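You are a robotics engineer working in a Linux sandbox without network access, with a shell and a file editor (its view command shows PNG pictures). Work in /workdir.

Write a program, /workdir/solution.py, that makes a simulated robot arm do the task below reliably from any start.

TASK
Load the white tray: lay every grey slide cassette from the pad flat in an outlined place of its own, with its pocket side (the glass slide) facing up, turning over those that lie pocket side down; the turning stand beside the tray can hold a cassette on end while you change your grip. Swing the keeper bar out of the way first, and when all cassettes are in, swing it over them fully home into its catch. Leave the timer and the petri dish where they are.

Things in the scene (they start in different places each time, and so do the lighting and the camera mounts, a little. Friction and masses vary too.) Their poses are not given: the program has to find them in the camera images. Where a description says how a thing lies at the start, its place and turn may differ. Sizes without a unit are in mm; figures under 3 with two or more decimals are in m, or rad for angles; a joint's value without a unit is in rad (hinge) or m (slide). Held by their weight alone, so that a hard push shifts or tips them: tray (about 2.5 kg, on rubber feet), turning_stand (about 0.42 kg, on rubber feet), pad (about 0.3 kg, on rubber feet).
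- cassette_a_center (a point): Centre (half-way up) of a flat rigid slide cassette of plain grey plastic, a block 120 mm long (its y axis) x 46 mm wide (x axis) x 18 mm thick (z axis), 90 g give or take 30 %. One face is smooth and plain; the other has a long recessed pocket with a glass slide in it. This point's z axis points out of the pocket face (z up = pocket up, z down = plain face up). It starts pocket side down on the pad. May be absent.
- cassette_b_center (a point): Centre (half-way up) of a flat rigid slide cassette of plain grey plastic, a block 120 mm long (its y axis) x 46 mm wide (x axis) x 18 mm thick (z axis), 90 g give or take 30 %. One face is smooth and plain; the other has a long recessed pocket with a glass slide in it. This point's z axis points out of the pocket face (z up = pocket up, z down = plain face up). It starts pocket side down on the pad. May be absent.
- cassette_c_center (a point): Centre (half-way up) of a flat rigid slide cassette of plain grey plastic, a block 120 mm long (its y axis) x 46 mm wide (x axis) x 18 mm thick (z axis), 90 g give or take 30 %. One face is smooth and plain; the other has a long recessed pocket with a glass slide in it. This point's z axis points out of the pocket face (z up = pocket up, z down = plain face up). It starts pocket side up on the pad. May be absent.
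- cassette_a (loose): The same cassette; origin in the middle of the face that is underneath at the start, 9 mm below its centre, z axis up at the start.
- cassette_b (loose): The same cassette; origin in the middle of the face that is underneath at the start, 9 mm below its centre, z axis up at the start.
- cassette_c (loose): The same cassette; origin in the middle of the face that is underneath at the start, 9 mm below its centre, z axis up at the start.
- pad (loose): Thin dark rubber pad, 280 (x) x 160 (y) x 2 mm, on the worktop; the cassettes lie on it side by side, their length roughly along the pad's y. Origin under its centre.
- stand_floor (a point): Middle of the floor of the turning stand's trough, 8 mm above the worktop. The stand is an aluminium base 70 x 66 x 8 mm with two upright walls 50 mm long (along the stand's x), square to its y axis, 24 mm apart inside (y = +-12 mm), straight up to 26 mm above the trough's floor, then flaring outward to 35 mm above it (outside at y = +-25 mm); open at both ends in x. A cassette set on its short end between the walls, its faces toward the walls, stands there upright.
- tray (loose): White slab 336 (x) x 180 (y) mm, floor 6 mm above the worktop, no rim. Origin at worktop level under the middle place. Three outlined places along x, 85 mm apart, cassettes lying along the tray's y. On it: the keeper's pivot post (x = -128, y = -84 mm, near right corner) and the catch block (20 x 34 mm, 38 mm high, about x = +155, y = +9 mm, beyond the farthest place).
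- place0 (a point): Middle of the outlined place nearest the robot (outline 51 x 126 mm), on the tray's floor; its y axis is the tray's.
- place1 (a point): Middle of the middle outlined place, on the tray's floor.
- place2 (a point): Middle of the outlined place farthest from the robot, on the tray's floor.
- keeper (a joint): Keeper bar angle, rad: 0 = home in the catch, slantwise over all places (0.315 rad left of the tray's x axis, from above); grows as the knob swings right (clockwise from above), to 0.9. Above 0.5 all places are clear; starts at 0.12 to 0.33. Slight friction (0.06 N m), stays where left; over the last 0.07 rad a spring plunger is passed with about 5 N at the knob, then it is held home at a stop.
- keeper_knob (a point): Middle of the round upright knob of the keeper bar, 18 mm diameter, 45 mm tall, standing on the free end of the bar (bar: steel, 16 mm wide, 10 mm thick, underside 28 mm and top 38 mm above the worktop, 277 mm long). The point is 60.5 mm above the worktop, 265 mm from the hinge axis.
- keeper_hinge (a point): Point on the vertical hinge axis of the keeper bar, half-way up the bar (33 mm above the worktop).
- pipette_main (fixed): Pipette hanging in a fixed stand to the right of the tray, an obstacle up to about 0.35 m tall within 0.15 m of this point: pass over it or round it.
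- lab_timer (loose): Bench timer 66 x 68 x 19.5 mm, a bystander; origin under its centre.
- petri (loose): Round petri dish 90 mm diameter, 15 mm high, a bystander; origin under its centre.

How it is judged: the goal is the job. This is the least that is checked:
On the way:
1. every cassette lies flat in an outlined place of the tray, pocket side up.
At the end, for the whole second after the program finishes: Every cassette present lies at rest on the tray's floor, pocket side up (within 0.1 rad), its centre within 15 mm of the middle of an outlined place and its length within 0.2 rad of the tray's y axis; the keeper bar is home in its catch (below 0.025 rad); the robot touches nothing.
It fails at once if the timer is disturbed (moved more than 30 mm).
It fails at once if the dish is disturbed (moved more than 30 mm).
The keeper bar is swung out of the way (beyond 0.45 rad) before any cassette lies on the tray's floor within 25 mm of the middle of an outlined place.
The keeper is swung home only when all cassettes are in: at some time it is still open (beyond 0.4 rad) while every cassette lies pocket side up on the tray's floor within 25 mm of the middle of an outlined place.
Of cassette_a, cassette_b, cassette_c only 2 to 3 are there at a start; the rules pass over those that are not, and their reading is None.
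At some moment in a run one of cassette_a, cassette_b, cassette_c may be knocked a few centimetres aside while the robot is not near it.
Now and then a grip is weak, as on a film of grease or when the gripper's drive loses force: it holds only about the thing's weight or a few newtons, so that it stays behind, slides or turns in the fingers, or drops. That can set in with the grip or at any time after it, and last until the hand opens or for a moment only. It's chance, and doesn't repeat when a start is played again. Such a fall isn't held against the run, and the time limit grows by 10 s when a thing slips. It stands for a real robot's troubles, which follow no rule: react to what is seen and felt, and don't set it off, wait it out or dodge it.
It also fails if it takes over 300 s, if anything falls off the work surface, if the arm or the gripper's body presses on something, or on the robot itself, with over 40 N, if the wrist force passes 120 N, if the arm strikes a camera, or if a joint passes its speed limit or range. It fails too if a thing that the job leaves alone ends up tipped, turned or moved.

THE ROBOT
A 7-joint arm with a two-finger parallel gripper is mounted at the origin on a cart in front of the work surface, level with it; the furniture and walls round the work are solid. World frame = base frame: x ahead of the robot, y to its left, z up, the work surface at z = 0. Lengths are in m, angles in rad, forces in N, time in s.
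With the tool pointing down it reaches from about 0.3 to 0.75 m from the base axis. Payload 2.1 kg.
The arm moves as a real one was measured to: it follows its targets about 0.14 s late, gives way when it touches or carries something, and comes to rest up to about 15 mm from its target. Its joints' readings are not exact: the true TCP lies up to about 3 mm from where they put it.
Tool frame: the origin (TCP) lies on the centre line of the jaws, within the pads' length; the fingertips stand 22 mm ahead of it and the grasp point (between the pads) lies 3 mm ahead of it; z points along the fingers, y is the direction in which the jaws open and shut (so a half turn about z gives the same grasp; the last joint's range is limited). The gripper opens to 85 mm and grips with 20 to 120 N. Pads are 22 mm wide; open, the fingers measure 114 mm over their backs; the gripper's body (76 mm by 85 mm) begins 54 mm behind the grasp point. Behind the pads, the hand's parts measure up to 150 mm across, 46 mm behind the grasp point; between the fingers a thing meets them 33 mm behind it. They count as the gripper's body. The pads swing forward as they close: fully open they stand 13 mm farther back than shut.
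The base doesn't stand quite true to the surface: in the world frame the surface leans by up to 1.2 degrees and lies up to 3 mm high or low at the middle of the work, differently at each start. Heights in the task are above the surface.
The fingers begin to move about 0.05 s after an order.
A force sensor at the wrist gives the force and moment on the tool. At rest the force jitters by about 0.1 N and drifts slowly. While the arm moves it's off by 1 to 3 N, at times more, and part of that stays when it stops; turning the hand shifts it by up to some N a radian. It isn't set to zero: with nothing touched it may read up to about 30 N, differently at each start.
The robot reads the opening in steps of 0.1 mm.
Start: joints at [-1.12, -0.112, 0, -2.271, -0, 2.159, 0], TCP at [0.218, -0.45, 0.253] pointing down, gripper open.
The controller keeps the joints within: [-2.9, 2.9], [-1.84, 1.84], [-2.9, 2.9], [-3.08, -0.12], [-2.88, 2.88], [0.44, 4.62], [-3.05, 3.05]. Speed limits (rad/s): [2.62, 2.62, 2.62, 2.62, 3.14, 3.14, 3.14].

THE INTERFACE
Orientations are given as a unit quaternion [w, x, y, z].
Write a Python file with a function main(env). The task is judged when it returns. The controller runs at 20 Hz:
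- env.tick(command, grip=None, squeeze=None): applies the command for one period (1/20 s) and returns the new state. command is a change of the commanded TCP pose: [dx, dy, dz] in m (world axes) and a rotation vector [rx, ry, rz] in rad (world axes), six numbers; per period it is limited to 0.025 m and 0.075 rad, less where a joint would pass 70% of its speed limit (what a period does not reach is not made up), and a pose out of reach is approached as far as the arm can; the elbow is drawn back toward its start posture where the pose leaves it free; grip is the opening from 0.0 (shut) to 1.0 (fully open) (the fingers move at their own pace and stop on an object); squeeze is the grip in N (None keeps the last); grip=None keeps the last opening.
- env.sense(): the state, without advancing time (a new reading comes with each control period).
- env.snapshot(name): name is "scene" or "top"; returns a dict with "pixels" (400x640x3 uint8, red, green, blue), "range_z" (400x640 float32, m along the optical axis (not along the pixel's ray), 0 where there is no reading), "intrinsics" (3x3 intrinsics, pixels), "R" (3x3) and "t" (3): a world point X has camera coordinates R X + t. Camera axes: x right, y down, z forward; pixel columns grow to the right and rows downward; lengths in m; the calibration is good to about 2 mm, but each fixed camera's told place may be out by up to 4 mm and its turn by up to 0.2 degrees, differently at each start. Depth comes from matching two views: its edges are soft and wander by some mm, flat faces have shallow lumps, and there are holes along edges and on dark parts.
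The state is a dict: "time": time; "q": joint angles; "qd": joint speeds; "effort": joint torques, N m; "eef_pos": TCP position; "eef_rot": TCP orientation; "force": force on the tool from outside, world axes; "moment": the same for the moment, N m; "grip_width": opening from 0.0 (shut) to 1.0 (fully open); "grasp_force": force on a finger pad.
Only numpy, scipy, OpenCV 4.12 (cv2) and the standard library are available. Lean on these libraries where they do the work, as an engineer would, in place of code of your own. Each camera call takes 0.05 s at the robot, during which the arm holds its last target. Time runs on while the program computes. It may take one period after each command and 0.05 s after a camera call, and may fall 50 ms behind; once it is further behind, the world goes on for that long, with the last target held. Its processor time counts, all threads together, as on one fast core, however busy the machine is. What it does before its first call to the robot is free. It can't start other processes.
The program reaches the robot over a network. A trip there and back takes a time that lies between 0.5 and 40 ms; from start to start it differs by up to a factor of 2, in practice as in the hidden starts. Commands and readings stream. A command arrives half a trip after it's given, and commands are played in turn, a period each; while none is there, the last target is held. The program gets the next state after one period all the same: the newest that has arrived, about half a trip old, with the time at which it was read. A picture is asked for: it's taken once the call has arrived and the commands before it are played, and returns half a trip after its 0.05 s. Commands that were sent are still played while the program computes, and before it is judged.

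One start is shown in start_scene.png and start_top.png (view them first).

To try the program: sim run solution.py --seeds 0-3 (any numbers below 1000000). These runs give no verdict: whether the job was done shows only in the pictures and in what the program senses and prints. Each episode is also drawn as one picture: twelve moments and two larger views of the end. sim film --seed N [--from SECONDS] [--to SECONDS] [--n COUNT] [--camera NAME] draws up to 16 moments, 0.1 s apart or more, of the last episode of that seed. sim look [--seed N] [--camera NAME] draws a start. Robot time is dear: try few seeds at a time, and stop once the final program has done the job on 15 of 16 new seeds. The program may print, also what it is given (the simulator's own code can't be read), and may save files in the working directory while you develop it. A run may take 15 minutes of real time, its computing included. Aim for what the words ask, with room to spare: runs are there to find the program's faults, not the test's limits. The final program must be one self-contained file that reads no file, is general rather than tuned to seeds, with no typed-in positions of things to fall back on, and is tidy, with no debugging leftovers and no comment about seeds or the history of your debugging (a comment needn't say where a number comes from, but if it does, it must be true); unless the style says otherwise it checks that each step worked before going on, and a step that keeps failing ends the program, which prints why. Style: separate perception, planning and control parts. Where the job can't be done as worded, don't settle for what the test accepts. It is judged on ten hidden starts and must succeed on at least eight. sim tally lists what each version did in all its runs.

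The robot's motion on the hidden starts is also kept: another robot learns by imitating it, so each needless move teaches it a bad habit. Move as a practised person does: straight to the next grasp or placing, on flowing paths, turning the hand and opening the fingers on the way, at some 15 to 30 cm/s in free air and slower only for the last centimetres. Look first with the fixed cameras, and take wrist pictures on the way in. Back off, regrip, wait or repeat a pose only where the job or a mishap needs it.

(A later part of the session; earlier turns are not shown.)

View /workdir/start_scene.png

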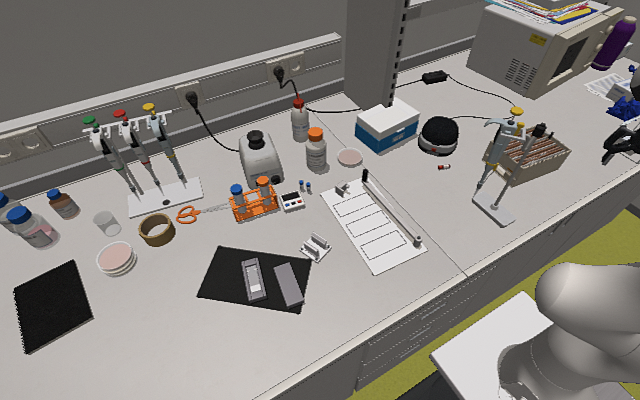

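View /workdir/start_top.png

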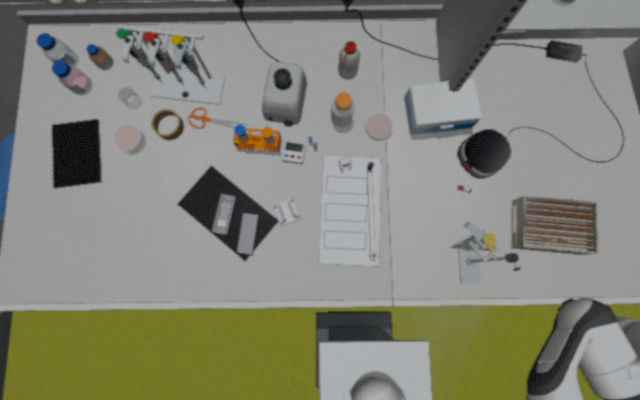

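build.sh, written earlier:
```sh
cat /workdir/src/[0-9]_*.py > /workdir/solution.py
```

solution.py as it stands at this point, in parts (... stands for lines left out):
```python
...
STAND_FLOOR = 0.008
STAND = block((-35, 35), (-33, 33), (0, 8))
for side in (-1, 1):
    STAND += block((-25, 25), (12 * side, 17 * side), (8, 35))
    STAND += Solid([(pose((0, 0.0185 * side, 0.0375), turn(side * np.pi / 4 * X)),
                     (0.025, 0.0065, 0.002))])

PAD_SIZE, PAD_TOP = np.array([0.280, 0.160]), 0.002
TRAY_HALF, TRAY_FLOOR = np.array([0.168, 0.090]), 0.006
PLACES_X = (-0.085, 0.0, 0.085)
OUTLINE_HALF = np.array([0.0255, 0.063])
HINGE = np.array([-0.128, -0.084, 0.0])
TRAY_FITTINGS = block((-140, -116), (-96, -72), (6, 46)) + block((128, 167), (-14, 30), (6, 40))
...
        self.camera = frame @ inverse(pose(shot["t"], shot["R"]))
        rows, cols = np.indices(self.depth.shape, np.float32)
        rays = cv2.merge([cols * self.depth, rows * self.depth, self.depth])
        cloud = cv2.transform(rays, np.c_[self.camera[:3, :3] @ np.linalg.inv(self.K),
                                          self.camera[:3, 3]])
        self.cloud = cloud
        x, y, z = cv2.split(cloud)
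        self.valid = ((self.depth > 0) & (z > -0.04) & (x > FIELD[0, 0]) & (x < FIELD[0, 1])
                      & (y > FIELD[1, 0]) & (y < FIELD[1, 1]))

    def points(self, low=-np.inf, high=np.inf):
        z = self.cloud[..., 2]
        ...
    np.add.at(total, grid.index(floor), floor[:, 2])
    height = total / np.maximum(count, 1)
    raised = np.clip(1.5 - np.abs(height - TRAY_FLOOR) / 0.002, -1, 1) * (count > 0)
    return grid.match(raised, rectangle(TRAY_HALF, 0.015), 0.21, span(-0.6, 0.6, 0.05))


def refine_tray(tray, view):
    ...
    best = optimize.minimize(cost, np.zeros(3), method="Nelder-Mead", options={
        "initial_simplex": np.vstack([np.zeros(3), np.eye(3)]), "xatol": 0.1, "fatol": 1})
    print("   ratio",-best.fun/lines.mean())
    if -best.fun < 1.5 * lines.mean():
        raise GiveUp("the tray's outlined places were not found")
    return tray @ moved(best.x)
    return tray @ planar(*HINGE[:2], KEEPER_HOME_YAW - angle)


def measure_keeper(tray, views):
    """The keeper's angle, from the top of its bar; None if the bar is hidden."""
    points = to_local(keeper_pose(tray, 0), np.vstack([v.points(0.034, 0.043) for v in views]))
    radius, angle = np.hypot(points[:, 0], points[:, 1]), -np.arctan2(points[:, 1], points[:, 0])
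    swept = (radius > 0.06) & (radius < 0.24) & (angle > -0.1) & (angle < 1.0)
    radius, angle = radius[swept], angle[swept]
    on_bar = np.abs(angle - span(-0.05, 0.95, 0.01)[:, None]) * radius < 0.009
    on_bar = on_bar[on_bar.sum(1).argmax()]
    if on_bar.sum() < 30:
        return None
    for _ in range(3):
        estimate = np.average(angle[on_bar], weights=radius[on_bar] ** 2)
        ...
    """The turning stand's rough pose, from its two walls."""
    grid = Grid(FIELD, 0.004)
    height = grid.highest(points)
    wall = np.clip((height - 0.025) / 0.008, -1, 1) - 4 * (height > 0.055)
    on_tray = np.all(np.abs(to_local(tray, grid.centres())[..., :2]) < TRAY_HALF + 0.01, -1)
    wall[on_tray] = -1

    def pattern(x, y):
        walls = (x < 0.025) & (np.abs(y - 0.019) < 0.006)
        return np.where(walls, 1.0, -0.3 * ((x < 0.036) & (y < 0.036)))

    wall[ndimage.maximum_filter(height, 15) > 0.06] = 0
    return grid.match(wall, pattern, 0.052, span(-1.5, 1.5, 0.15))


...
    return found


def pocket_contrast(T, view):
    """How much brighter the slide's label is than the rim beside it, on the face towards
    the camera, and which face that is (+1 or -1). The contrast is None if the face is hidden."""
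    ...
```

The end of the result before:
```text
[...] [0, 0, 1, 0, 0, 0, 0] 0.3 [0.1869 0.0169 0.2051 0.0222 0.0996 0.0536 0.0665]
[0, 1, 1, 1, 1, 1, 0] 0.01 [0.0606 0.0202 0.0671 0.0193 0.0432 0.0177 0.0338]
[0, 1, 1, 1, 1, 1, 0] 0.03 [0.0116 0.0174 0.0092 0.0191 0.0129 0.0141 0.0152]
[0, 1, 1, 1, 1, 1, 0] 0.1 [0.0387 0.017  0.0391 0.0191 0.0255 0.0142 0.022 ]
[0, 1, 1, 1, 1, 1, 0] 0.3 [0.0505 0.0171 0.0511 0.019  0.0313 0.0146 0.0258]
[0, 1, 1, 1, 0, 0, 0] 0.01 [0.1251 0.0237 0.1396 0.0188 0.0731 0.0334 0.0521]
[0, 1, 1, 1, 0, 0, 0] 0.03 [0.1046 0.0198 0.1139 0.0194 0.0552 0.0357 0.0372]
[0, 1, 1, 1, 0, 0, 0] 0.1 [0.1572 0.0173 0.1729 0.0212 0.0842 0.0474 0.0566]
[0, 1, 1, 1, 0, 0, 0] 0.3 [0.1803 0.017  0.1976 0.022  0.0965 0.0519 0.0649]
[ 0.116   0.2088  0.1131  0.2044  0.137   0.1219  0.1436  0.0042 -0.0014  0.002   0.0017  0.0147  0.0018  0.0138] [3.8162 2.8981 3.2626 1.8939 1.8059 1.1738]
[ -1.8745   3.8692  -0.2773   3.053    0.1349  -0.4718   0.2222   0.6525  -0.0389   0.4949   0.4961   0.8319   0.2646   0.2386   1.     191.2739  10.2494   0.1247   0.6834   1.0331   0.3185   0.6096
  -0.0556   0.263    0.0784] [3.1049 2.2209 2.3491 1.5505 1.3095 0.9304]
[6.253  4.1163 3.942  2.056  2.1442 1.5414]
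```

```bash
cd /workdir; python3 - <<'E'
p='src/1_geometry.py'; s=open(p).read()
s=s.replace("(12 * side, 17 * side), (8, 35)","(12 * side, 18.5 * side), (8, 35)")
s=s.replace("TRAY_HALF, TRAY_FLOOR = np.array([0.168, 0.090]), 0.006\n","TRAY_HALF, TRAY_FLOOR = np.array([0.168, 0.090]), 0.006\nSLAB_MIDDLE = np.array([0.009, -0.014, 0.0])    # the slab is not centred on the middle place\n")
s+='''JOINT_LIMITS = np.array([[-2.9, 2.9], [-1.84, 1.84], [-2.9, 2.9], [-3.08, -0.12],
                         [-2.88, 2.88], [0.44, 4.62], [-3.05, 3.05]])
LINKS = np.array([pose((a, 0, 0), turn(quarters * np.pi / 2 * X)) @ pose((0, 0, d))
                  for a, quarters, d in ((0, 0, 0.333), (0, -1, 0), (0, 1, 0.316), (0.0825, 1, 0),
                                         (-0.0825, -1, 0.384), (0, 1, 0), (0.088, 1, 0.2584))])


def kinematics(q):
    """The TCP's pose in the world frame, and its Jacobian."""
    spins = np.tile(np.eye(4), (7, 1, 1))
    spins[:, 0, 0] = spins[:, 1, 1] = np.cos(q)
    spins[:, 1, 0], spins[:, 0, 1] = np.sin(q), -np.sin(q)
    frames = np.array(list(itertools.accumulate(LINKS @ spins, np.matmul)))
    axes, origins = frames[:, :3, 2], frames[:, :3, 3]
    return frames[-1], np.vstack([np.cross(axes, origins[-1] - origins).T, axes.T])


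def twist(A, B):
    """The shift and the turn that take pose A to pose B."""
    return np.r_[B[:3, 3] - A[:3, 3], rotvec_of(B[:3, :3] @ A[:3, :3].T)]


def twisted(T, motion):
    return pose(T[:3, 3] + motion[:3], turn(motion[3:]) @ T[:3, :3])


'''
open(p,'w').write(s)
p='src/2_perception.py'; s=open(p).read()
s=s.replace("""    return grid.match(raised, rectangle(TRAY_HALF, 0.015), 0.21, span(-0.6, 0.6, 0.05))
""","""    slab = grid.match(raised, rectangle(TRAY_HALF, 0.015), 0.21, span(-0.6, 0.6, 0.05))
    return slab @ pose(-SLAB_MIDDLE)


def over_tray(tray, points, margin=0.0):
    return np.all(np.abs(to_local(tray, points) - SLAB_MIDDLE)[..., :2] < TRAY_HALF + margin, -1)


def over_pad(pad, points, margin=0.0):
    return np.all(np.abs(to_local(pad, points)[..., :2]) < PAD_SIZE / 2 + margin, -1)
""")
s=s.replace("""    on_tray = np.all(np.abs(to_local(tray, grid.centres())[..., :2]) < TRAY_HALF + 0.01, -1)
    wall[on_tray] = -1
""","""    wall[over_tray(tray, grid.centres(), 0.01)] = -1
    wall[ndimage.maximum_filter(height, 15) > 0.06] = 0
""").replace("""    wall[ndimage.maximum_filter(height, 15) > 0.06] = 0
    return grid""","    return grid").replace(" - 4 * (height > 0.055)","")
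s=s.replace("-best.fun < 1.5 * lines","-best.fun < 2.5 * lines")
s=s.replace("""        cloud = cv2.transform(rays, np.c_[self.camera[:3, :3] @ np.linalg.inv(self.K),
                                          self.camera[:3, 3]])
        self.cloud = cloud
        x, y, z = cv2.split(cloud)
        self.valid = ((self.depth > 0) & (z > -0.04) & (x > FIELD[0, 0]) & (x < FIELD[0, 1])
                      & (y > FIELD[1, 0]) & (y < FIELD[1, 1]))
""","""        self.cloud = cv2.transform(rays, np.c_[self.camera[:3, :3] @ np.linalg.inv(self.K),
                                               self.camera[:3, 3]])
        read = (self.depth > 0).astype(np.uint8)
        nearest = cv2.erode(np.where(read, self.depth, np.float32(9)), None)
        smeared = cv2.dilate(self.depth, None) - nearest > 0.026     # soft edges between surfaces
        in_field = cv2.inRange(self.cloud, (*FIELD[:, 0], -0.04), (*FIELD[:, 1], 1.0))
        self.valid = (read & in_field).astype(bool) & ~smeared
""")
a=s.index('def pocket_contrast')
s=s[:a]+'''def pocket_side(T, views):
    """+1 if the pocket is on the pose's +z face, -1 if on the other, 0 if it cannot be seen.

    The slide and its label are brighter than the rim beside them; the plain face is even.
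    """
    x, y = np.meshgrid([-0.018, -0.005, 0.0, 0.005, 0.018], span(-0.044, 0.044, 0.004))
    verdicts = []
    for view in views:
        side = np.sign(to_local(T, view.camera[:3, 3])[2])
        points = to_bench(T, np.dstack([x, y, np.full(x.shape, side * HALF[2])]))
        seen = np.sum(np.abs(view.beyond(points)) < 0.012, axis=1) >= 4
        seen &= ~np.any(view.beyond(points) < -0.012, axis=1)
        if seen.mean() < 0.4 or not view.facing(T[None, :3, 3], side * T[None, :3, 2])[0]:
            continue
        brightness = view.brightness(points)[seen]
        ratio = brightness[:, 1:4].min(1) / np.maximum(brightness[:, 0], brightness[:, 4])
        contrast = np.sort(ratio)[-3:].mean()
        if contrast > 1.25:
            verdicts.append(side)
        elif contrast < 1.15 and seen.mean() > 0.85:
            verdicts.append(-side)
    return np.sign(sum(verdicts))


# ---- the scene: everything the robot believes about the bench ----

OVERTURN = pose(rotation=turn(np.pi * Y))
CASSETTE_SKIN = CASSETTE.surface(0.004)[0]
STAND_SKIN = STAND.surface(0.005)[0]
KEEPER_SKIN = KEEPER.surface(0.006)[0]
FITTINGS_SKIN = TRAY_FITTINGS.surface(0.006)[0]


@dataclass(eq=False)
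class Cassette:
    pose: np.ndarray
    side_known: bool = False        # whether the pose's z is known to point out of the pocket
    seen: bool = True               # whether a camera has confirmed it since it was last moved

    @property
    def upright(self):
        return abs(self.pose[2, 1]) > 0.8

    @property
    def on_edge(self):
        return not self.upright and abs(self.pose[2, 0]) > abs(self.pose[2, 2])

    @property
    def flat(self):
        return not self.upright and not self.on_edge

    def read_side(self, views):
        side = pocket_side(self.pose, views)
        if side:
            self.pose, self.side_known = self.pose if side > 0 else self.pose @ OVERTURN, True


class Scene:
    def __init__(self, env):
        """Survey the bench with both cameras, while the arm is out of their way."""
        self.env = env
        shots = [[env.snapshot(name) for _ in range(2)] for name in CAMERAS]
        planes = np.array([worktop_plane(View(s)) for s in shots])
        # The cameras misjudge the worktop's height by about as much as it varies.
        self.from_world = levelling(CAMERA_WEIGHTS @ planes * (1, 1, 0.6))
        frames = [levelling(plane) for plane in planes]
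        views = [View(s, frame) for s, frame in zip(shots, frames)]
        clouds = [view.points(0.005) for view in views]

        rough_tray = find_tray(views)
        rough_stand = find_stand(np.vstack(clouds), rough_tray)
        self.pad = find_pad(views[0])
        points = np.vstack(clouds)
        points = points[(points[:, 2] > 0.011) & over_pad(self.pad, points, 0.04)]
        points = points[STAND.at(rough_stand).distance(points) > 0.012]
        rough = find_cassettes(points, views, 3)
        if not rough:
            raise GiveUp("no cassette was found on the pad")

        # Each camera places every thing by itself; both are then aligned with the average.
        sightings = np.array([[refine_tray(rough_tray, view),
                               STAND_MODEL.fit(rough_stand, cloud, [view], SLIDING)]
                              + [CASSETTE_MODEL.fit(T, cloud[cloud[:, 2] > 0.011], [view], SLIDING)
                                 for T in rough] for view, cloud in zip(views, clouds)])
        average = [twisted(a, CAMERA_WEIGHTS[1] * twist(a, b)) for a, b in zip(*sightings)]
        self.frames = {name: planar_alignment(own[:, :2, 3], np.array(average)[:, :2, 3]) @ frame
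                       for name, own, frame in zip(CAMERAS, sightings, frames)}
        views = [View(s, self.frames[name]) for s, name in zip(shots, CAMERAS)]
        self.viewpoints = {name: view.camera[:3, 3] for name, view in zip(CAMERAS, views)}

        self.tray, self.stand = average[:2]
        confirmed, missing = STAND_MODEL.evidence(self.stand, views)
        if confirmed < 150 or missing > 0.4 * confirmed:
            raise GiveUp("the turning stand was not found")
        self.keeper = measure_keeper(self.tray, views)
        if self.keeper is None:
            raise GiveUp("the keeper bar was not found")
        self.cassettes = [Cassette(self.rested(T)) for T in average[2:]]
        for cassette in self.cassettes:
            cassette.read_side(views)
        self.count = len(self.cassettes)

        points = np.vstack([view.points(0.010, 0.6) for view in views])
        points = thinned(points[points[:, 2] > self.floor(points) + 0.009], 0.007)
        known = sum((CASSETTE.at(c.pose) for c in self.cassettes), self.fixtures())
        points = points[known.distance(points) > 0.018]
        self.clutter = points[cKDTree(points).query(points, 4)[0][:, -1] < 0.015]
        self.grid = Grid(FIELD, 0.005)
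        self.clutter_height = cv2.dilate(self.grid.highest(self.clutter), np.ones((5, 5)))

    def fixtures(self):
        return (STAND.at(self.stand) + TRAY_FITTINGS.at(self.tray)
                + KEEPER.at(keeper_pose(self.tray, self.keeper)))

    def floor(self, points):
        """The height of the tray, pad or worktop under each point."""
        return np.where(over_tray(self.tray, points), TRAY_FLOOR, PAD_TOP * over_pad(self.pad, points))

    def rested(self, T):
        """Put a level cassette at the exact height of what it lies on."""
        height = self.floor(T[:3, 3]) + HALF[2]
        if abs(T[2, 2]) > 0.9999 and abs(T[2, 3] - height) < 0.007:
            return shifted(T, (height - T[2, 3]) * Z)
        return T

    def obstacles(self, without=None):
        """Points on everything that stands on the bench, bar one cassette."""
        return np.vstack([self.clutter, to_bench(self.stand, STAND_SKIN),
                          to_bench(self.tray, FITTINGS_SKIN),
                          to_bench(keeper_pose(self.tray, self.keeper), KEEPER_SKIN)]
                         + [to_bench(c.pose, CASSETTE_SKIN) for c in self.cassettes if c is not without])

    def clearest_camera(self, tool):
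        """The camera whose line of sight to the fingers passes farthest from the wrist."""
        return max(CAMERAS, key=lambda name: unit(self.viewpoints[name] - tool[:3, 3]) @ tool[:3, 2])

    def photograph(self, cameras=CAMERAS):
        shots = [self.env.snapshot(name) for name in cameras]
        return [View([shot], self.frames[name]) for shot, name in zip(shots, cameras)]

    def loose_points(self, views, hand, ceiling):
        """The points that belong to none of the known things but the cassettes."""
        points = np.vstack([view.points(0.011, ceiling) for view in views])
        points = points[points[:, 2] > self.clutter_height[self.grid.index(points)] + 0.008]
        points = points[points[:, 2] > self.floor(points) + 0.008]
        points = points[hand.distance(points) > 0.007]
        return points[self.fixtures().distance(points) > 0.006]

    def update(self, views, hand):
        """Follow the stand, the keeper and the cassettes that are not in the hand."""
        self.follow_stand(views)
        angle = measure_keeper(self.tray, views, hand)
        self.keeper = self.keeper if angle is None else angle
        points = self.loose_points(views, hand, 0.14)
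        lost = [c for c in self.cassettes if not self.follow(c, points, views)]
        self.cassettes = [c for c in self.cassettes if c not in lost]
        if len(self.cassettes) == self.count and all(c.seen for c in self.cassettes):
            return
        for cassette in self.cassettes:
            points = points[CASSETTE.at(cassette.pose).distance(points) > 0.008]
        unseen = [c for c in self.cassettes if not c.seen]
        for T in find_cassettes(points, views, self.count - len(self.cassettes) + len(unseen)):
            if len(self.cassettes) == self.count:
                self.cassettes.remove(unseen.pop())
            self.cassettes.append(Cassette(self.rested(T)))
            self.cassettes[-1].read_side(views)

    def follow_stand(self, views):
        points = np.vstack([near(v.points(0.005, 0.05), self.stand[:3, 3], 0.08) for v in views])
        if any(distance(c.pose, self.stand) < 0.07 for c in self.cassettes):
            return
        T = STAND_MODEL.fit(self.stand, points, views, SLIDING)
        confirmed, missing = STAND_MODEL.evidence(T, views)
        moved = distance(T, self.stand) > 0.004 or angle_between(T, self.stand) > 0.1
        if moved and confirmed > 200 and missing < 0.25 * confirmed:
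            self.stand = T

    def follow(self, cassette, points, views):
        """Refresh one cassette's pose; False if it is no longer there."""
        old = cassette.pose
        confirmed, missing = CASSETTE_MODEL.evidence(old, views)
        if confirmed + missing < 70:
            return missing < max(15, confirmed)
        T = CASSETTE_MODEL.fit(old, points, views, SLIDING)
        if not is_cassette(T, views, 45):
            return False
        # A small difference is the camera's error rather than a move.
        if distance(T, old) > 0.005 or angle_between(T, old) > 0.08:
            cassette.pose = self.rested(T)
        if not (cassette.side_known and cassette.seen):
            cassette.read_side(views)
        cassette.seen = True
        return True

    def held_pose(self, views, tool, opening, expected):
        """Where the held cassette is: `expected` unless the pictures show otherwise, and None
        if they show that it is not there but not where it is."""
        points = near(self.loose_points(views, hand_solid(opening).at(tool), tool[2, 3] + 0.12),
                      tool[:3, 3], 0.13)
        for cassette in self.cassettes:
            points = points[CASSETTE.at(cassette.pose).distance(points) > 0.008]
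        T = CASSETTE_MODEL.fit(expected, points, views, np.eye(6)[:, :3], (0.004, 0.003, 0.003))
        confirmed, missing = CASSETTE_MODEL.evidence(T, views)
        if distance(T, expected) < 0.009 and missing < max(8, 0.15 * confirmed):
            return expected
        jaws = to_local(pose(rotation=expected[:3, :3]), tool[:3, 1])
        jaw_axis = np.abs(jaws).argmax()
        slipping = np.eye(6)[:, [0, 1, 2, 3 + jaw_axis]]
        fits = [CASSETTE_MODEL.fit(expected @ pose(rotation=turn(angle * jaws)), points, views,
                                   slipping, (0.008, 0.006, 0.005, 0.004, 0.003, 0.002, 0.002))
                for angle in (0, -0.4, 0.4, -0.8, 0.8, -1.2, 1.2)]
        fits = [T for T in fits if is_cassette(T, views)]
        if not fits:
            return None
        T = max(fits, key=lambda T: CASSETTE_MODEL.evidence(T, views)[0])
        return shifted(T, -to_local(tool, T[:3, 3])[1] * tool[:3, 1])


'''
s=s.replace('''def measure_keeper(tray, views):
    """The keeper's angle, from the top of its bar; None if the bar is hidden."""
    points = to_local(keeper_pose(tray, 0), np.vstack([v.points(0.034, 0.043) for v in views]))
''','''def measure_keeper(tray, views, hand=Solid([])):
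    """The keeper's angle, from the top of its bar; None if the bar is hidden."""
    points = np.vstack([view.points(0.033, 0.043) for view in views])
    points = to_local(keeper_pose(tray, 0), points[hand.distance(points) > 0.01])
''').replace("""    if on_bar.sum() < 30:
""","""    if on_bar.sum() < 40 or np.ptp(radius[on_bar]) < 0.13:
""")
open(p,'w').write(s)
E
cat > src/3_planning.py <<'E'
# ======================================================================================
# Planning
# ======================================================================================

PERIOD = 0.05
CRUISE, ACCELERATION = 0.30, 0.8
TURN_LEVER = 0.22               # a turn of 1 rad counts as this much travel
HOVER_SPEED = 0.07              # speed at which a route hands over to the final descent
ROOM = 0.014                    # clearance kept in free air
KEEPER_OPEN, KEEPER_CLEAR, KEEPER_HOME = 0.62, 0.52, 0.02
KNOB_OPENING = 0.048
HALF_TURN = pose(rotation=turn(np.pi * Z))
ELBOW_PULL = np.array([0, 1, 1, 1, 1, 1, 0])    # the joints drawn back to the start posture


# ---- paths ----

def clearance(solid, obstacles, limit=0.03):
    """Distance from a solid to the nearest obstacle point, up to a limit."""
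    corners = solid.corners()
    low, high = corners.min(0) - limit, corners.max(0) + limit
    points = obstacles[obstacles[:, 2] > low[2]]
    points = points[np.all((points > low) & (points < high), 1)]
    return solid.distance(points).min(initial=limit)


def headroom(solid, T, obstacles):
    """How far straight above pose T the solid is out in the open."""
    for rise in np.arange(0, 0.1, 0.006):
        if clearance(solid.at(shifted(T, rise * Z)), obstacles, ROOM) >= ROOM:
            break
    return rise


def timed(start, motions, end_speed=0.0, top_speed=CRUISE):
    """Poses a period apart along a path, given as closely spaced twists from its start."""
    curve = motions * np.repeat([1, TURN_LEVER], 3)
    keep = np.r_[True, np.linalg.norm(np.diff(curve, axis=0), axis=1) > 1e-6]
    motions, steps = motions[keep], np.diff(curve[keep], axis=0)
    if len(steps) < 2:
        return [twisted(start, motions[-1])]
    lengths = np.linalg.norm(steps, axis=1)
    bends = np.linalg.norm(np.diff(steps / lengths[:, None], axis=0), axis=1) / lengths[1:]
    speeds = np.r_[0.01, np.clip(np.sqrt(1.5 * ACCELERATION / (bends + 1e-9)), 0.06, top_speed),
                   max(end_speed, 0.01)]
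    travelled = 2 * ACCELERATION * np.r_[0, np.cumsum(lengths)]
    squares = np.minimum.accumulate(speeds ** 2 - travelled) + travelled
    speeds = np.sqrt(np.minimum.accumulate((squares + travelled)[::-1])[::-1] - travelled)
    times = np.r_[0, np.cumsum(2 * lengths / (speeds[1:] + speeds[:-1]))]
    ticks = np.linspace(0, times[-1], int(np.ceil(times[-1] / PERIOD)) + 1)[1:]
    return [twisted(start, m) for m in np.array([np.interp(ticks, times, c) for c in motions.T]).T]


def arch(start, rise, end, height, s):
    """Twists from the start along a curve that leaves straight up and arrives straight down."""
    whole = twist(start, end)
    top = max(rise, whole[2]) + height
    motions = np.outer(3 * s ** 2 - 2 * s ** 3, whole)
    motions[:, 2] = (1 - s) ** 3 * rise + 3 * s * (1 - s) * top + s ** 3 * whole[2]
    return motions


def route(start, rise, end, solid, obstacles, end_speed=HOVER_SPEED):
    """The lowest flowing path, first straight up by `rise`, that keeps a solid in the open."""
    travel = np.linalg.norm(twist(start, end) * np.repeat([1, TURN_LEVER], 3))
    s = np.linspace(0, 1, int(np.clip(travel / 0.025, 8, 24)))
    ends = [clearance(solid.at(T), obstacles) for T in (shifted(start, rise * Z), end)]
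    needed = np.minimum(ROOM - 0.003, np.minimum(ends[0] + 0.05 * s, ends[1] + 0.05 * (1 - s)) - 0.002)
    for extra in (0, 0.015, 0.035, 0.06, 0.09, 0.13, 0.17, 0.22, 0.28):
        height = min(0.15 * travel, 0.045) + extra
        solids = (solid.at(twisted(start, m)) for m in arch(start, rise, end, height, s)[1:-1])
        if all(clearance(at, obstacles) >= need and at.corners()[:, 2].min() > TRAY_FLOOR
               for at, need in zip(solids, needed[1:-1])):
            straight = np.outer(np.linspace(0, rise, 20), np.r_[Z, 0, 0, 0])
            curve = arch(start, rise, end, height, np.linspace(0, 1, 120))
            return timed(start, np.vstack([straight, curve]), end_speed)
    raise Mishap("there is no clear path")


def travel_time(A, B):
    return np.hypot(distance(A, B), TURN_LEVER * angle_between(A, B)) / CRUISE


# ---- grasps and destinations ----

@dataclass(eq=False)
class Grasp:
    tool: np.ndarray        # the tool's pose in the cassette's frame
    width: float
    penalty: float = 0.0    # in seconds of travel


def grasp_from(face, end, lean, offset):
    """Grasp with the wrist on the side of `face`, leaning towards `end`; the pads' hold is
    centred `offset` towards that end, and their foremost corner stops short of the far face."""
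    jaws = np.cross(face, end)
    width = 2 * np.abs(jaws) @ HALF
    approach = -(np.cos(lean) * face + np.sin(lean) * end)
    corner = PAD_HALF_WIDTH * np.sin(lean)
    tip = (corner - 0.0075) * face + (offset - corner) * end
    tool = pose(tip - fingertip_reach(width) * approach, np.c_[np.cross(jaws, approach), jaws, approach])
    return Grasp(tool, width)


def grasps_for(cassette):
    """The ways to take a cassette, and whether they lead to the tray or to the stand.

    A flat one with its pocket up goes straight to the tray. Any other that lies down is
    taken with the hand leaning 45 degrees, so that a quarter turn stands it on end. From
    there it is taken from the pocket side, and a second quarter turn lays it pocket up.
    """
    up = cassette.pose[2, :3]
    ends, leans, offsets, best = (Y, -Y), (np.pi / 4,), (0.008, 0.022, 0.036, 0.05, -0.004), 0.008
    if cassette.upright:
        face, ends, offsets, destination = Z, (np.sign(up[1]) * Y,), offsets[:3], "tray"
    elif cassette.on_edge:
        face, offsets, destination = np.sign(up[0]) * X, (0.022, 0.036, 0.05), "stand"
    elif up[2] < 0:
        face, destination = -Z, "stand"
    else:
        face, leans, best, destination = Z, (0, 0.4, np.pi / 4), 0.0, "tray"
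        offsets = (0, 0.016, 0.032, 0.048)
    grasps = []
    for end, lean, offset in itertools.product(ends, leans, offsets):
        grasp = grasp_from(face, end, lean, offset)
        grasp.penalty = 50 * abs(offset - best) + 3 * (lean - leans[0])
        grasps.append(grasp)
    return grasps, destination


@dataclass(eq=False)
class Transfer:
    cassette: Cassette
    grasp: Grasp
    opening: float          # of the fingers on the way in
    destination: str
    goal: np.ndarray        # the cassette's pose when it is set down


class Planner:
    def __init__(self, scene, start_joints):
        self.scene, self.start_joints = scene, np.array(start_joints)

    def places(self):
        return [self.scene.tray @ pose((x, 0, TRAY_FLOOR + HALF[2])) for x in PLACES_X]

    def is_loaded(self, cassette):
        T = cassette.pose
        square = abs(T[:3, 1] @ self.scene.tray[:3, 1]) > np.cos(0.13)
        return (square and T[2, 2] > np.cos(0.07) and cassette.side_known
                and any(distance(T, place) < 0.010 for place in self.places()))

    def goals(self, destination):
        """The cassette poses that a destination offers."""
        scene = self.scene
        if destination == "tray":
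            spots = self.places()
        elif destination == "stand":
            spots = [scene.stand @ pose((STAND_FLOOR + HALF[1]) * Z, turn(sign * np.pi / 2 * X))
                     for sign in (-1, 1)]
            return spots + [T @ OVERTURN for T in spots]
        else:
            spots = [scene.pad @ planar(x, 0, 0, PAD_TOP + HALF[2]) for x in span(-0.09, 0.09, 0.045)]
            spots += [T @ OVERTURN for T in spots]
        return spots + [T @ HALF_TURN for T in spots]

    def joints_after(self, joints, start, end):
        """The joints after a move between two tool poses; None if the arm cannot follow it."""
        to_world, motion, q = inverse(self.scene.from_world), twist(start, end), np.array(joints)
        for s in (*np.linspace(0.125, 1, 8), 1, 1):
            T, J = kinematics(q)
            error = twist(T, to_world @ twisted(start, s * motion))
            pull = 0.15 * ELBOW_PULL * (self.start_joints - q)
            q = q + pull + J.T @ np.linalg.solve(J @ J.T + 1e-4 * np.eye(6), error - J @ pull)
            if np.any(q < JOINT_LIMITS[:, 0] + 0.1) or np.any(q > JOINT_LIMITS[:, 1] - 0.1):
                return None
        wrist = end[:3, 3] - 0.26 * end[:3, 2]
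        comfortable = q[3] < -0.6 and np.hypot(*wrist[:2]) > 0.25
        return q if comfortable and np.linalg.norm(error) < 0.02 else None

    def hand_room(self, tool, opening, obstacles):
        """The hand's least clearance at a pose and just above it; negative if it digs in."""
        hand = hand_solid(opening)
        corners = hand.at(tool).corners()
        if tool[2, 2] > -0.5 or np.min(corners[:, 2] - self.scene.floor(corners)) < -0.004:
            return -1.0
        return min(clearance(hand.at(shifted(tool, rise * Z)), obstacles, 0.02) for rise in (0, 0.025))

    def opening_for(self, cassette, grasp, obstacles):
        """The opening that leaves the fingers most room on both their sides, and that room."""
        tool, best = cassette.pose @ grasp.tool, (-1.0, None)
        for gap in (0.018, 0.010, 0.0075, 0.0055, 0.004)[0 if cassette.upright else 1:]:
            if gap > best[0]:
                opening = grasp.width + 2 * gap
                room = min(gap, self.hand_room(tool, opening, obstacles))
                best = max(best, (room, opening), key=lambda option: option[0])
        return best

    def goal_is_free(self, goal, grasp, destination, cassette=None):
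        """Whether the cassette and the hand both fit at a goal."""
        obstacles = self.scene.obstacles(without=cassette)
        if destination == "stand":
            others = [c for c in self.scene.cassettes if c is not cassette]
            taken = any(clearance(CASSETTE.at(goal), to_bench(c.pose, CASSETTE_SKIN)) < 0.004
                        for c in others)
        else:
            taken = clearance(CASSETTE.at(goal), obstacles) < 0.006
        return not taken and self.hand_room(goal @ grasp.tool, grasp.width + 0.014, obstacles) > 0.003

    def goal_penalty(self, tool, destination):
        """Prefer to lean away from the keeper, at the stand too: the last lean repeats that one."""
        return 0.0 if destination == "pad" else 2.5 * max(0.0, tool[:3, 2] @ self.scene.tray[:3, 1])

    def next_transfer(self, cassettes, tool, joints):
        """The quickest transfer that has room for the fingers; None if there is none."""
        options = []
        for cassette in cassettes:
            grasps, destination = grasps_for(cassette)
            goals = self.goals(destination)
            for grasp, flip in itertools.product(grasps, (np.eye(4), HALF_TURN)):
                pick = cassette.pose @ grasp.tool @ flip
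                cost = grasp.penalty + travel_time(tool, pick) - 20 * cassette.upright
                for goal in goals:
                    put = goal @ grasp.tool @ flip
                    if max(pick[2, 2], put[2, 2]) < -0.5:
                        total = cost + travel_time(pick, put) + self.goal_penalty(put, destination)
                        options.append((total, cassette, grasp, flip, destination, goal))
        options.sort(key=lambda option: option[0])

        obstacles = {c: self.scene.obstacles(without=c) for c in cassettes}
        covered = {c: clearance(CASSETTE.at(shifted(c.pose, 0.025 * Z)), obstacles[c]) < -0.003
                   for c in cassettes}
        openings, free, best, best_cost = {}, {}, None, np.inf
        for cost, cassette, grasp, flip, destination, goal in options:
            if cost >= best_cost:
                break
            if grasp not in openings:
                openings[grasp] = self.opening_for(cassette, grasp, obstacles[cassette])
            room, opening = openings[grasp]
            cost += 600 * max(0.0, 0.0055 - room) + 30 * covered[cassette]
            if room < 0.002 or cost >= best_cost:
                continue
            if (grasp, id(goal)) not in free:
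                free[grasp, id(goal)] = self.goal_is_free(goal, grasp, destination, cassette)
            if not free[grasp, id(goal)]:
                continue
            held = Grasp(grasp.tool @ flip, grasp.width)
            q = self.joints_after(joints, tool, cassette.pose @ held.tool)
            if q is not None and self.joints_after(q, cassette.pose @ held.tool, goal @ held.tool) is not None:
                best, best_cost = Transfer(cassette, held, opening, destination, goal), cost
        return best

    def goal_for_held(self, grasp, tool, joints):
        """The best (destination, goal) for a cassette that is already in the hand."""
        for destination in ("tray", "stand", "pad"):
            for goal in sorted(self.goals(destination), key=lambda T: travel_time(tool, T @ grasp.tool)):
                if (self.goal_is_free(goal, grasp, destination)
                        and self.joints_after(joints, tool, goal @ grasp.tool) is not None):
                    return destination, goal
        return None

    def knob_grasp(self, angle, flip=np.eye(4)):
        """The tool on the knob, with the jaws across the bar so that a pad pushes it along."""
        return keeper_pose(self.scene.tray, angle) @ pose((KNOB_RADIUS, 0, 0.070), turn(np.pi * X)) @ flip

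    def knob_flip(self, tool, joints, to_angle):
        """Which way round to hold the knob."""
        start = self.scene.keeper
        for flip in sorted((np.eye(4), HALF_TURN),
                           key=lambda flip: angle_between(tool, self.knob_grasp(start, flip))):
            q = self.joints_after(joints, tool, self.knob_grasp(start, flip))
            if q is not None and self.joints_after(q, self.knob_grasp(start, flip),
                                                   self.knob_grasp(to_angle, flip)) is not None:
                return flip
        raise GiveUp("the keeper's knob is out of reach")

    def swing(self, tool, from_angle, to_angle, end_speed, top_speed=0.2):
        """The tool's arc about the keeper's hinge."""
        first = keeper_pose(self.scene.tray, from_angle)
        poses = [keeper_pose(self.scene.tray, angle) @ inverse(first) @ tool
                 for angle in np.linspace(from_angle, to_angle, 40)]
        return timed(tool, np.array([twist(tool, T) for T in poses]), end_speed, top_speed)

    def lookouts(self, tool):
        """Tool poses, high over the keeper's side of the tray, that leave the cameras a clear view."""
        poses = [self.scene.tray @ pose((x, -0.08, 0.2), turn(np.pi * X)) for x in (-0.1, 0.1)]
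        return sorted(poses, key=lambda T: distance(T, tool) < 0.05)


E
cat > src/4_control.py <<'E'
# ======================================================================================
# Control
# ======================================================================================

LAG = 0.15
JOINT_LAGS = np.array([0.116, 0.209, 0.113, 0.204, 0.137, 0.122, 0.144])
INTEGRAL_GAIN = 0.18
TOUCH_FORCE, CRASH_FORCE = 4.0, 20.0
CREEP = 0.028


class Arm:
    """Makes the soft, lagging arm follow a target pose in the bench frame."""

    def __init__(self, env, from_world):
        self.env, self.from_world = env, from_world
        self.forces = deque(maxlen=4)
        self.read(env.sense())
        self.opening_order, self.squeeze = self.opening, None
        self.held_width = None
        self.lead = np.zeros(6)
        self.accept_pose()

    def read(self, state):
        self.time, self.joints = state["time"], np.array(state["q"])
        rotation = Rotation.from_quat(np.roll(state["eef_rot"], -1)).as_matrix()
        self.pose = self.from_world @ pose(state["eef_pos"], rotation)
        self.force = self.from_world[:3, :3] @ state["force"]
        self.forces.append(self.force)
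        self.opening, self.grasp_force = state["grip_width"] * MAX_OPENING, state["grasp_force"]

    def refresh(self):
        self.read(self.env.sense())

    def accept_pose(self):
        """Take the present pose as the target, as after a contact."""
        self.target = self.pose
        self.history = deque([(self.time, self.target)], maxlen=12)

    def resting_force(self):
        return np.mean(self.forces, 0)

    def tracking_error(self):
        """The twist from where the arm is to where it should be by now, given its lag."""
        times = [time for time, _ in self.history]
        errors = np.array([twist(self.pose, T) for _, T in self.history])
        due = self.time - LAG + PERIOD * np.array([-1, 0, 1])
        return np.array([np.interp(due, times, column).mean() for column in errors.T])

    def step(self, target, extra=np.zeros(6)):
        """One period: move the target, lead the slower joints, and work off the error."""
        motion = twist(self.target, target)
        J = kinematics(self.joints)[1]
        speeds = J.T @ np.linalg.solve(J @ J.T + 1e-4 * np.eye(6), motion / PERIOD)
        lead = 0.5 * self.lead + 0.5 * J @ ((JOINT_LAGS - LAG) * speeds)
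        error = self.tracking_error()
        error -= np.clip(error, -np.repeat([0.0003, 0.003], 3), np.repeat([0.0003, 0.003], 3))
        command = motion + lead - self.lead + INTEGRAL_GAIN * error + extra
        self.history.append((self.time, self.target))
        self.target, self.lead = target, lead
        self.read(self.env.tick((command.reshape(2, 3) @ self.from_world[:3, :3]).ravel(),
                                self.opening_order / MAX_OPENING, self.squeeze))
        self.history.append((self.time, target))
        if self.held_width and self.opening < self.held_width - 0.005:
            self.held_width = None
            self.brake(motion)
            raise Mishap("the fingers lost their hold")

    def brake(self, motion):
        for share in (0.6, 0.3, 0.1, 0.0):
            self.step(twisted(self.target, share * motion))

    def follow(self, path, opening=None):
        """Run along a path in free air; the fingers take up `opening` on the way."""
        rest = self.resting_force()
        for k, target in enumerate(path):
            if opening is not None and k >= 0.4 * len(path):
                self.opening_order = opening
            self.step(target)
            rest += 0.03 * (self.force - rest)
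            if np.linalg.norm(self.force - rest) > CRASH_FORCE:
                self.relieve(rest)
                raise Mishap("the hand ran into something")

    def relieve(self, rest, ticks=6, allowed=2.5):
        """Stop and give way until the contact force is small."""
        for _ in range(ticks):
            push = self.force - rest
            if np.linalg.norm(push) < allowed:
                break
            self.accept_pose()
            self.step(self.target, np.r_[np.clip(0.0003 * push, -0.008, 0.008), 0, 0, 0])
        self.accept_pose()

    def descend(self, goal, press=0.0, guided=False):
        """Go straight down to the goal, or up to `press` beyond it, until something is touched.

        If `guided`, give way sideways to the walls of a slot and push on past light rubbing.
        Returns how far above the goal the tool stopped.
        """
        rest, aside, speed, waited = self.resting_force(), np.zeros(3), HOVER_SPEED, 0
        for tick in range(200):
            height, push = self.pose[2, 3] - goal[2, 3], self.force - rest
            if tick < 3 and np.linalg.norm(push) < 3:
                rest = self.resting_force()
            if push[2] > (3 * TOUCH_FORCE if guided and height > 0.007 else TOUCH_FORCE):
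                self.relieve(rest, 2 if height < 0.007 else 6, 2 * TOUCH_FORCE)
                return height
            motion = twist(self.target, shifted(goal, aside - press * Z))
            waited += motion[2] > -1e-6
            if waited and (height < 0.0015 - press or waited > 8):
                break
            sideways = np.linalg.norm(push[:2])
            if guided and sideways > 1.5:
                aside[:2] += 0.0003 * push[:2] * (1 - 1.5 / sideways)
            wanted = np.clip(np.sqrt(0.6 * max(-motion[2] - press - 0.004, 0)), CREEP, 0.085)
            astray = np.linalg.norm((self.tracking_error() + motion)[:2])
            if astray > 0.003 or push[2] > 2.5:
                wanted = min(wanted, 0.5 * CREEP if astray > 0.005 or push[2] > 2.5 else 1.5 * CREEP)
            speed = np.clip(wanted, speed - 0.03, speed + 0.02)
            limits = np.r_[0.002, 0.002, speed * PERIOD, 0.025, 0.025, 0.025]
            self.step(twisted(self.target, np.clip(motion, -limits, limits)))
        return self.pose[2, 3] - goal[2, 3]

    def grip(self, width, squeeze):
        """Close the fingers on something of the given width."""
        self.opening_order, self.squeeze = 0.0, squeeze
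        for _ in range(20):
            before = self.opening
            self.step(self.target)
            if abs(self.opening - before) < 0.0005 and (self.grasp_force > 1 or self.opening < width + 0.002):
                break
        if abs(self.opening - width) > 0.004:
            raise Mishap(f"the fingers closed to {1000 * self.opening:.0f} mm "
                         f"instead of {1000 * width:.0f} mm")
        self.held_width = self.opening

    def release(self, opening):
        """Open the fingers, and wait only until they have let go."""
        self.held_width, self.opening_order = None, min(opening, MAX_OPENING)
        enough = min(self.opening + 0.004, self.opening_order - 0.002)
        for _ in range(10):
            if self.opening >= enough:
                break
            self.step(self.target)

    def crank(self, path, hinge, limit):
        """Follow an arc about an upright hinge, giving way along the radius.

        Stops early, returning True, when the push along the arc passes the limit.
        """
        rest, slack = self.resting_force(), 0.0
        for target in path:
            radial = unit((target[:3, 3] - hinge) * (1, 1, 0))
            push = self.force - rest
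            slack += 0.0002 * (push @ radial - np.clip(push @ radial, -2.5, 2.5))
            if abs(push @ np.cross(Z, radial)) > limit or np.linalg.norm(push) > CRASH_FORCE:
                self.relieve(rest, 4, 5.0)
                return True
            self.step(shifted(target, slack * radial))
        return False


E
cat > src/5_job.py <<'E'
# ======================================================================================
# The job
# ======================================================================================

CASSETTE_SQUEEZE, KNOB_SQUEEZE = 80.0, 40.0
MOST_SETBACKS = 7               # in a row, without a cassette being loaded in between
TIME_LIMIT = 280.0


class Job:
    def __init__(self, env):
        self.scene = Scene(env)
        self.arm = Arm(env, self.scene.from_world)
        self.planner = Planner(self.scene, self.arm.joints)
        self.load = None        # the Transfer whose cassette is in the hand

    def run(self):
        """Do whatever the scene needs next, until it needs nothing."""
        setbacks, most_loaded = 0, 0
        while self.arm.time < TIME_LIMIT:
            try:
                if self.next_step():
                    return
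            except Mishap as mishap:
                setbacks += 1
                print(f"{self.arm.time:.1f} s: {mishap}")
                if setbacks >= MOST_SETBACKS:
                    raise GiveUp(f"too many setbacks in a row, the last: {mishap}") from None
                self.recover()
            loaded = sum(map(self.planner.is_loaded, self.scene.cassettes))
            if loaded > most_loaded:
                setbacks, most_loaded = 0, loaded
        raise GiveUp("time ran out")

    def next_step(self):
        """Returns True when the job is seen to be done."""
        scene = self.scene
        waiting = self.waiting()
        if self.load:
            self.deliver_anew()
        elif len(scene.cassettes) < scene.count or any(c.flat and not c.side_known for c in waiting):
            self.search()
        elif waiting and scene.keeper < KEEPER_CLEAR:
            self.open_keeper()
        elif waiting:
            self.transfer(waiting)
        elif scene.keeper > KEEPER_HOME:
            self.close_keeper()
        else:
            return True
        return False

    def waiting(self):
        return [c for c in self.scene.cassettes if not self.planner.is_loaded(c)]

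    def recover(self):
        if not self.arm.held_width:
            self.load = None
        if not self.load:
            self.arm.release(self.arm.opening + 0.016)
            self.look()

    # ---- looking ----

    def hand(self):
        return hand_solid(self.arm.opening).at(self.arm.pose)

    def look(self, cameras=CAMERAS):
        views = self.scene.photograph(cameras)
        self.arm.refresh()
        self.scene.update(views, self.hand())

    def glance(self):
        self.look([self.scene.clearest_camera(self.arm.pose)])

    def search(self):
        """Move out of the cameras' way to find a cassette that is not where it was."""
        self.travel(self.planner.lookouts(self.arm.pose)[0], end_speed=0.0)
        self.look()
        if len(self.scene.cassettes) < self.scene.count:
            raise Mishap("a cassette is nowhere to be seen")
        if any(c.flat and not c.side_known for c in self.scene.cassettes):
            raise Mishap("cannot tell which way up a cassette lies")

    # ---- moving ----

    def travel(self, goal, opening=None, end_speed=HOVER_SPEED, least_drop=0.0):
        """Go to the point above the goal from which the way leads straight down."""
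        arm, obstacles = self.arm, self.scene.obstacles()
        leaving = arriving = hand_solid(max(arm.opening, arm.opening_order))
        if self.load:
            leaving = arriving = leaving + CASSETTE.at(inverse(self.load.grasp.tool))
        elif opening is not None:
            arriving = hand_solid(opening)
        lowest = leaving.at(arm.target).corners()[:, 2].min()
        rise = max(headroom(leaving, arm.target, obstacles), TRAY_FLOOR + ROOM - lowest)
        drop = max(headroom(arriving, goal, obstacles), least_drop)
        path = route(arm.target, rise, shifted(goal, drop * Z), arriving, obstacles, end_speed)
        arm.follow(path, opening)

    def withdraw(self, height):
        path = timed(self.arm.target, np.outer(np.linspace(0, height, 30), np.r_[Z, 0, 0, 0]))
        self.arm.follow(path)

    # ---- the keeper ----

    def reach_for_knob(self, to_angle):
        flip = self.planner.knob_flip(self.arm.target, self.arm.joints, to_angle)
        goal = self.planner.knob_grasp(self.scene.keeper, flip)
        self.travel(goal, KNOB_OPENING, least_drop=0.04)
        if self.arm.descend(goal) > 0.012:
            self.withdraw(0.03)
            raise Mishap("a finger landed on the keeper's knob")

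    def hinge(self):
        return to_bench(self.scene.tray, HINGE)

    def open_keeper(self):
        arm, scene = self.arm, self.scene
        self.reach_for_knob(KEEPER_OPEN)
        arm.grip(0.018, KNOB_SQUEEZE)
        arm.crank(self.planner.swing(arm.target, scene.keeper, KEEPER_OPEN, 0.0), self.hinge(), 12.0)
        arm.release(KNOB_OPENING)
        self.look(["scene"])
        if scene.keeper < KEEPER_CLEAR:
            raise Mishap("the keeper did not swing clear")

    def close_keeper(self):
        arm, scene, planner = self.arm, self.scene, self.planner
        self.reach_for_knob(0.0)
        self.look()
        if self.waiting() or len(scene.cassettes) < scene.count:
            raise Mishap("a cassette is out of its place")
        arm.grip(0.018, KNOB_SQUEEZE)
        catch = min(0.075, scene.keeper)
        path = planner.swing(arm.target, scene.keeper, catch, 0.04)
        path += planner.swing(path[-1], catch, -0.03, 0.04, 0.04)
        arm.crank(path + 4 * path[-1:], self.hinge(), 10.0)
        arm.release(KNOB_OPENING)
        self.withdraw(0.07)
        self.look()
        if scene.keeper > KEEPER_HOME:
            raise Mishap("the keeper is not home")

    # ---- the cassettes ----

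    def transfer(self, waiting):
        plan = self.planner.next_transfer(waiting, self.arm.target, self.arm.joints)
        if plan is None:
            raise Mishap("no cassette can be grasped")
        self.pick(plan)
        self.deliver()

    def pick(self, plan):
        arm, scene, cassette = self.arm, self.scene, plan.cassette
        planned = cassette.pose
        self.travel(planned @ plan.grasp.tool, plan.opening, least_drop=0.012)
        self.glance()
        if (cassette not in scene.cassettes or distance(cassette.pose, planned) > 0.01
                or angle_between(cassette.pose, planned) > 0.15):
            raise Mishap("the cassette is not where it was")
        if arm.descend(cassette.pose @ plan.grasp.tool) > 0.007:
            self.withdraw(0.02)
            raise Mishap("a finger landed on something")
        arm.grip(plan.grasp.width, CASSETTE_SQUEEZE)
        sunk = (arm.pose - cassette.pose @ plan.grasp.tool)[2, 3]
        plan.grasp.tool = inverse(cassette.pose) @ shifted(cassette.pose @ plan.grasp.tool, sunk * Z)
        arm.accept_pose()
        scene.cassettes.remove(cassette)
        self.load = plan

    def check_hold(self, cameras):
        """Look at the cassette in the hand; False if it has shifted in the fingers."""
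        arm, grasp = self.arm, self.load.grasp
        views = self.scene.photograph(cameras)
        arm.refresh()
        expected = arm.pose @ inverse(grasp.tool)
        found = self.scene.held_pose(views, arm.pose, arm.opening, expected)
        if found is not None and found is not expected:
            grasp.tool = inverse(found) @ arm.pose
        return found is expected

    def deliver(self):
        arm, scene, plan = self.arm, self.scene, self.load
        into_stand = plan.destination == "stand"
        goal = plan.goal @ plan.grasp.tool
        self.travel(goal, least_drop=0.025)
        if not self.check_hold([scene.clearest_camera(arm.pose)]):
            raise Mishap("the cassette has shifted in the fingers")
        if arm.descend(goal, press=0.008, guided=into_stand) > 0.009:
            raise Mishap(f"the cassette met something above the {plan.destination}")
        cassette = plan.cassette
        lying = arm.pose @ inverse(plan.grasp.tool)
        cassette.pose = shifted(plan.goal, (lying - plan.goal)[:3, 3] * (1, 1, 0))
        cassette.seen = False
        scene.cassettes.append(cassette)
        self.load = None
        arm.release(plan.grasp.width + (0.036 if into_stand else 0.016))
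        if not into_stand:
            self.look(["scene"])

    def deliver_anew(self):
        """Measure how the cassette sits in the hand, and take it wherever that allows."""
        arm, plan = self.arm, self.load
        self.check_hold(CAMERAS)
        choice = self.planner.goal_for_held(plan.grasp, arm.target, arm.joints)
        if choice is None:
            raise Mishap("there is nowhere to put the cassette")
        plan.destination, plan.goal = choice
        self.deliver()


def main(env):
    try:
        Job(env).run()
        print("Done: every cassette is in the tray and the keeper is home.")
    except GiveUp as reason:
        print(f"Stopped: {reason}")
E
cat > dev/mk.py <<'E'
# builds dev/traced.py = solution + logging wrapper
import sys
src=open('/workdir/solution.py').read()
inject=open(sys.argv[1]).read() if len(sys.argv)>1 else ''
open('/workdir/dev/traced.py','w').write(src+'''
import pickle,time,traceback
np.set_printoptions(precision=1,suppress=True,linewidth=200)
LOG=[];SH=[];EV=[];JOB=[None]
class Wrap:
    def __init__(s,e): s.e=e; s.hook=None
    def sense(s): return s.e.sense()
    def snapshot(s,n):
        r=s.e.snapshot(n); SH.append((n,s.e.sense(),r)); return r
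    def tick(s,c,g=None,q=None):
        if HOOK: c,g,q=HOOK(c,g,q)
        st=s.e.tick(c,g,q); a=JOB[0].arm
        LOG.append((st,np.array(c),g,a.target.copy(),a.from_world)); return st
HOOK=None
def fp(T): return '%s ypr z=%s y=%s'%(T[:3,3]*1e3,np.array2string(T[:3,2],precision=2),np.array2string(T[:3,1],precision=2))
def trace(cls,name,fmt=None):
    f=getattr(cls,name)
    def g(self,*a,**k):
        t0=JOB[0].arm.time if JOB[0] else 0
        r=f(self,*a,**k)
        if JOB[0]: print('  %.2f-%.2f %s %s'%(t0,JOB[0].arm.time,name,fmt(self,a,r) if fmt else ''))
        return r
    setattr(cls,name,g)
def sc(s): return 'k=%.3f st=%s %.0f '%(s.keeper,s.stand[:2,3]*1e3,np.degrees(yaw_of(s.stand)))+' | '.join('%s %.0f z%.2f%s%s'%(c.pose[:3,3]*1e3,np.degrees(yaw_of(c.pose)),c.pose[2,2],'' if c.side_known else '?','' if c.seen else 'u') for c in s.cassettes)
trace(Scene,'update',lambda s,a,r:sc(s))
trace(Arm,'descend',lambda s,a,r:'h=%.1f off=%s'%(r*1e3,(s.pose-a[0])[:2,3]*1e3))
trace(Arm,'crank',lambda s,a,r:r)
trace(Planner,'next_transfer',lambda s,a,r:r and '%s open %.0f g=%s from %s'%(r.destination,r.opening*1e3,r.grasp.tool[:3,3]*1e3,r.cassette.pose[:3,3]*1e3))
def hp(s,a,r):
    v,tool,op,ex=a[:4]; pts=near(s.loose_points(v,hand_solid(op).at(tool),tool[2,3]+.12),tool[:3,3],.13)
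    T=CASSETTE_MODEL.fit(ex,pts,v,np.eye(6)[:,:3],(.004,.003,.003))
    return '%s ev=%s d=%s'%('same' if r is ex else r if r is None else (twist(ex,r)*1e3),CASSETTE_MODEL.evidence(T,v),to_local(ex,T[:3,3])*1e3)
trace(Scene,'held_pose',hp)
_init=Job.__init__
def init(s,env):
    _init(s,env); JOB[0]=s; print('  start %.2f'%s.arm.time,sc(s.scene),'tray',s.scene.tray[:2,3]*1e3,'%.1f'%np.degrees(yaw_of(s.scene.tray)))
Job.__init__=init
'''+inject+'''
_main=main
def main(env):
    try: _main(Wrap(env))
    except Exception: print(traceback.format_exc())
    finally:
        name='/workdir/data/r_%.5f.pkl'%SH[0][2]['t'][0]; print(name)
        pickle.dump((LOG,SH),open(name,'wb'))
''')
E
cat > dev/fake.py <<'E'
import sys,pickle,time; sys.path.insert(0,'/workdir')
from solution import *
np.set_printoptions(precision=1,suppress=True,linewidth=200)
class Env:
    def __init__(s,d): s.d=d; s.k=0
    def sense(s): return s.d['state']
    def snapshot(s,n): s.k+=1; return s.d[n][s.k%3]
if __name__=='__main__':
  for i in range(8):
    e=Env(pickle.load(open(f'/workdir/data/seed{i}.pkl','rb'))); t=[time.process_time()]
    j=Job(e); t.append(time.process_time()); s=j.scene
    old=[c.pose for c in s.cassettes]
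    j.look(['scene']); t.append(time.process_time())
    k=s.keeper; s.keeper=.62; kg=j.planner.knob_grasp(.62); q=j.planner.joints_after(j.arm.joints,j.arm.pose,kg)
    p=j.planner.next_transfer(s.cassettes,kg,q); t.append(time.process_time())
    s.keeper=k; P=[]
    j.arm.follow=lambda path,o=None:P.append(path)
    j.travel(j.planner.knob_grasp(k),.048,least_drop=.04); t.append(time.process_time())
    print(i,s.count,[c.pose[2,2].round(2) for c in s.cassettes],[c.side_known for c in s.cassettes],[a is c.pose for a,c in zip(old,s.cassettes)],round(k,3),len(s.clutter),p.destination,p.opening,p.grasp.tool[:3,3]*1e3,len(P[0]),max(T[2,3] for T in P[0]).round(3),np.diff(t)*1e3, 'knobroom',j.planner.hand_room(kg,.048,s.clutter))
E
sh dev/build.sh; export OMP_NUM_THREADS=1 OPENBLAS_NUM_THREADS=1; python3 dev/fake.py
```

```text
Traceback (most recent call last):
  File "/workdir/dev/fake.py", line 18, in <module>
    j.travel(j.planner.knob_grasp(k),.048,least_drop=.04); t.append(time.process_time())
    ~~~~~~~~^^^^^^^^^^^^^^^^^^^^^^^^^^^^^^^^^^^^^^^^^^^^^
  File "/workdir/solution.py", line 1338, in travel
    path = route(arm.target, rise, shifted(goal, drop * Z), arriving, obstacles, end_speed)
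  File "/workdir/solution.py", line 865, in route
    raise Mishap("there is no clear path")
solution.Mishap: there is no clear path
```

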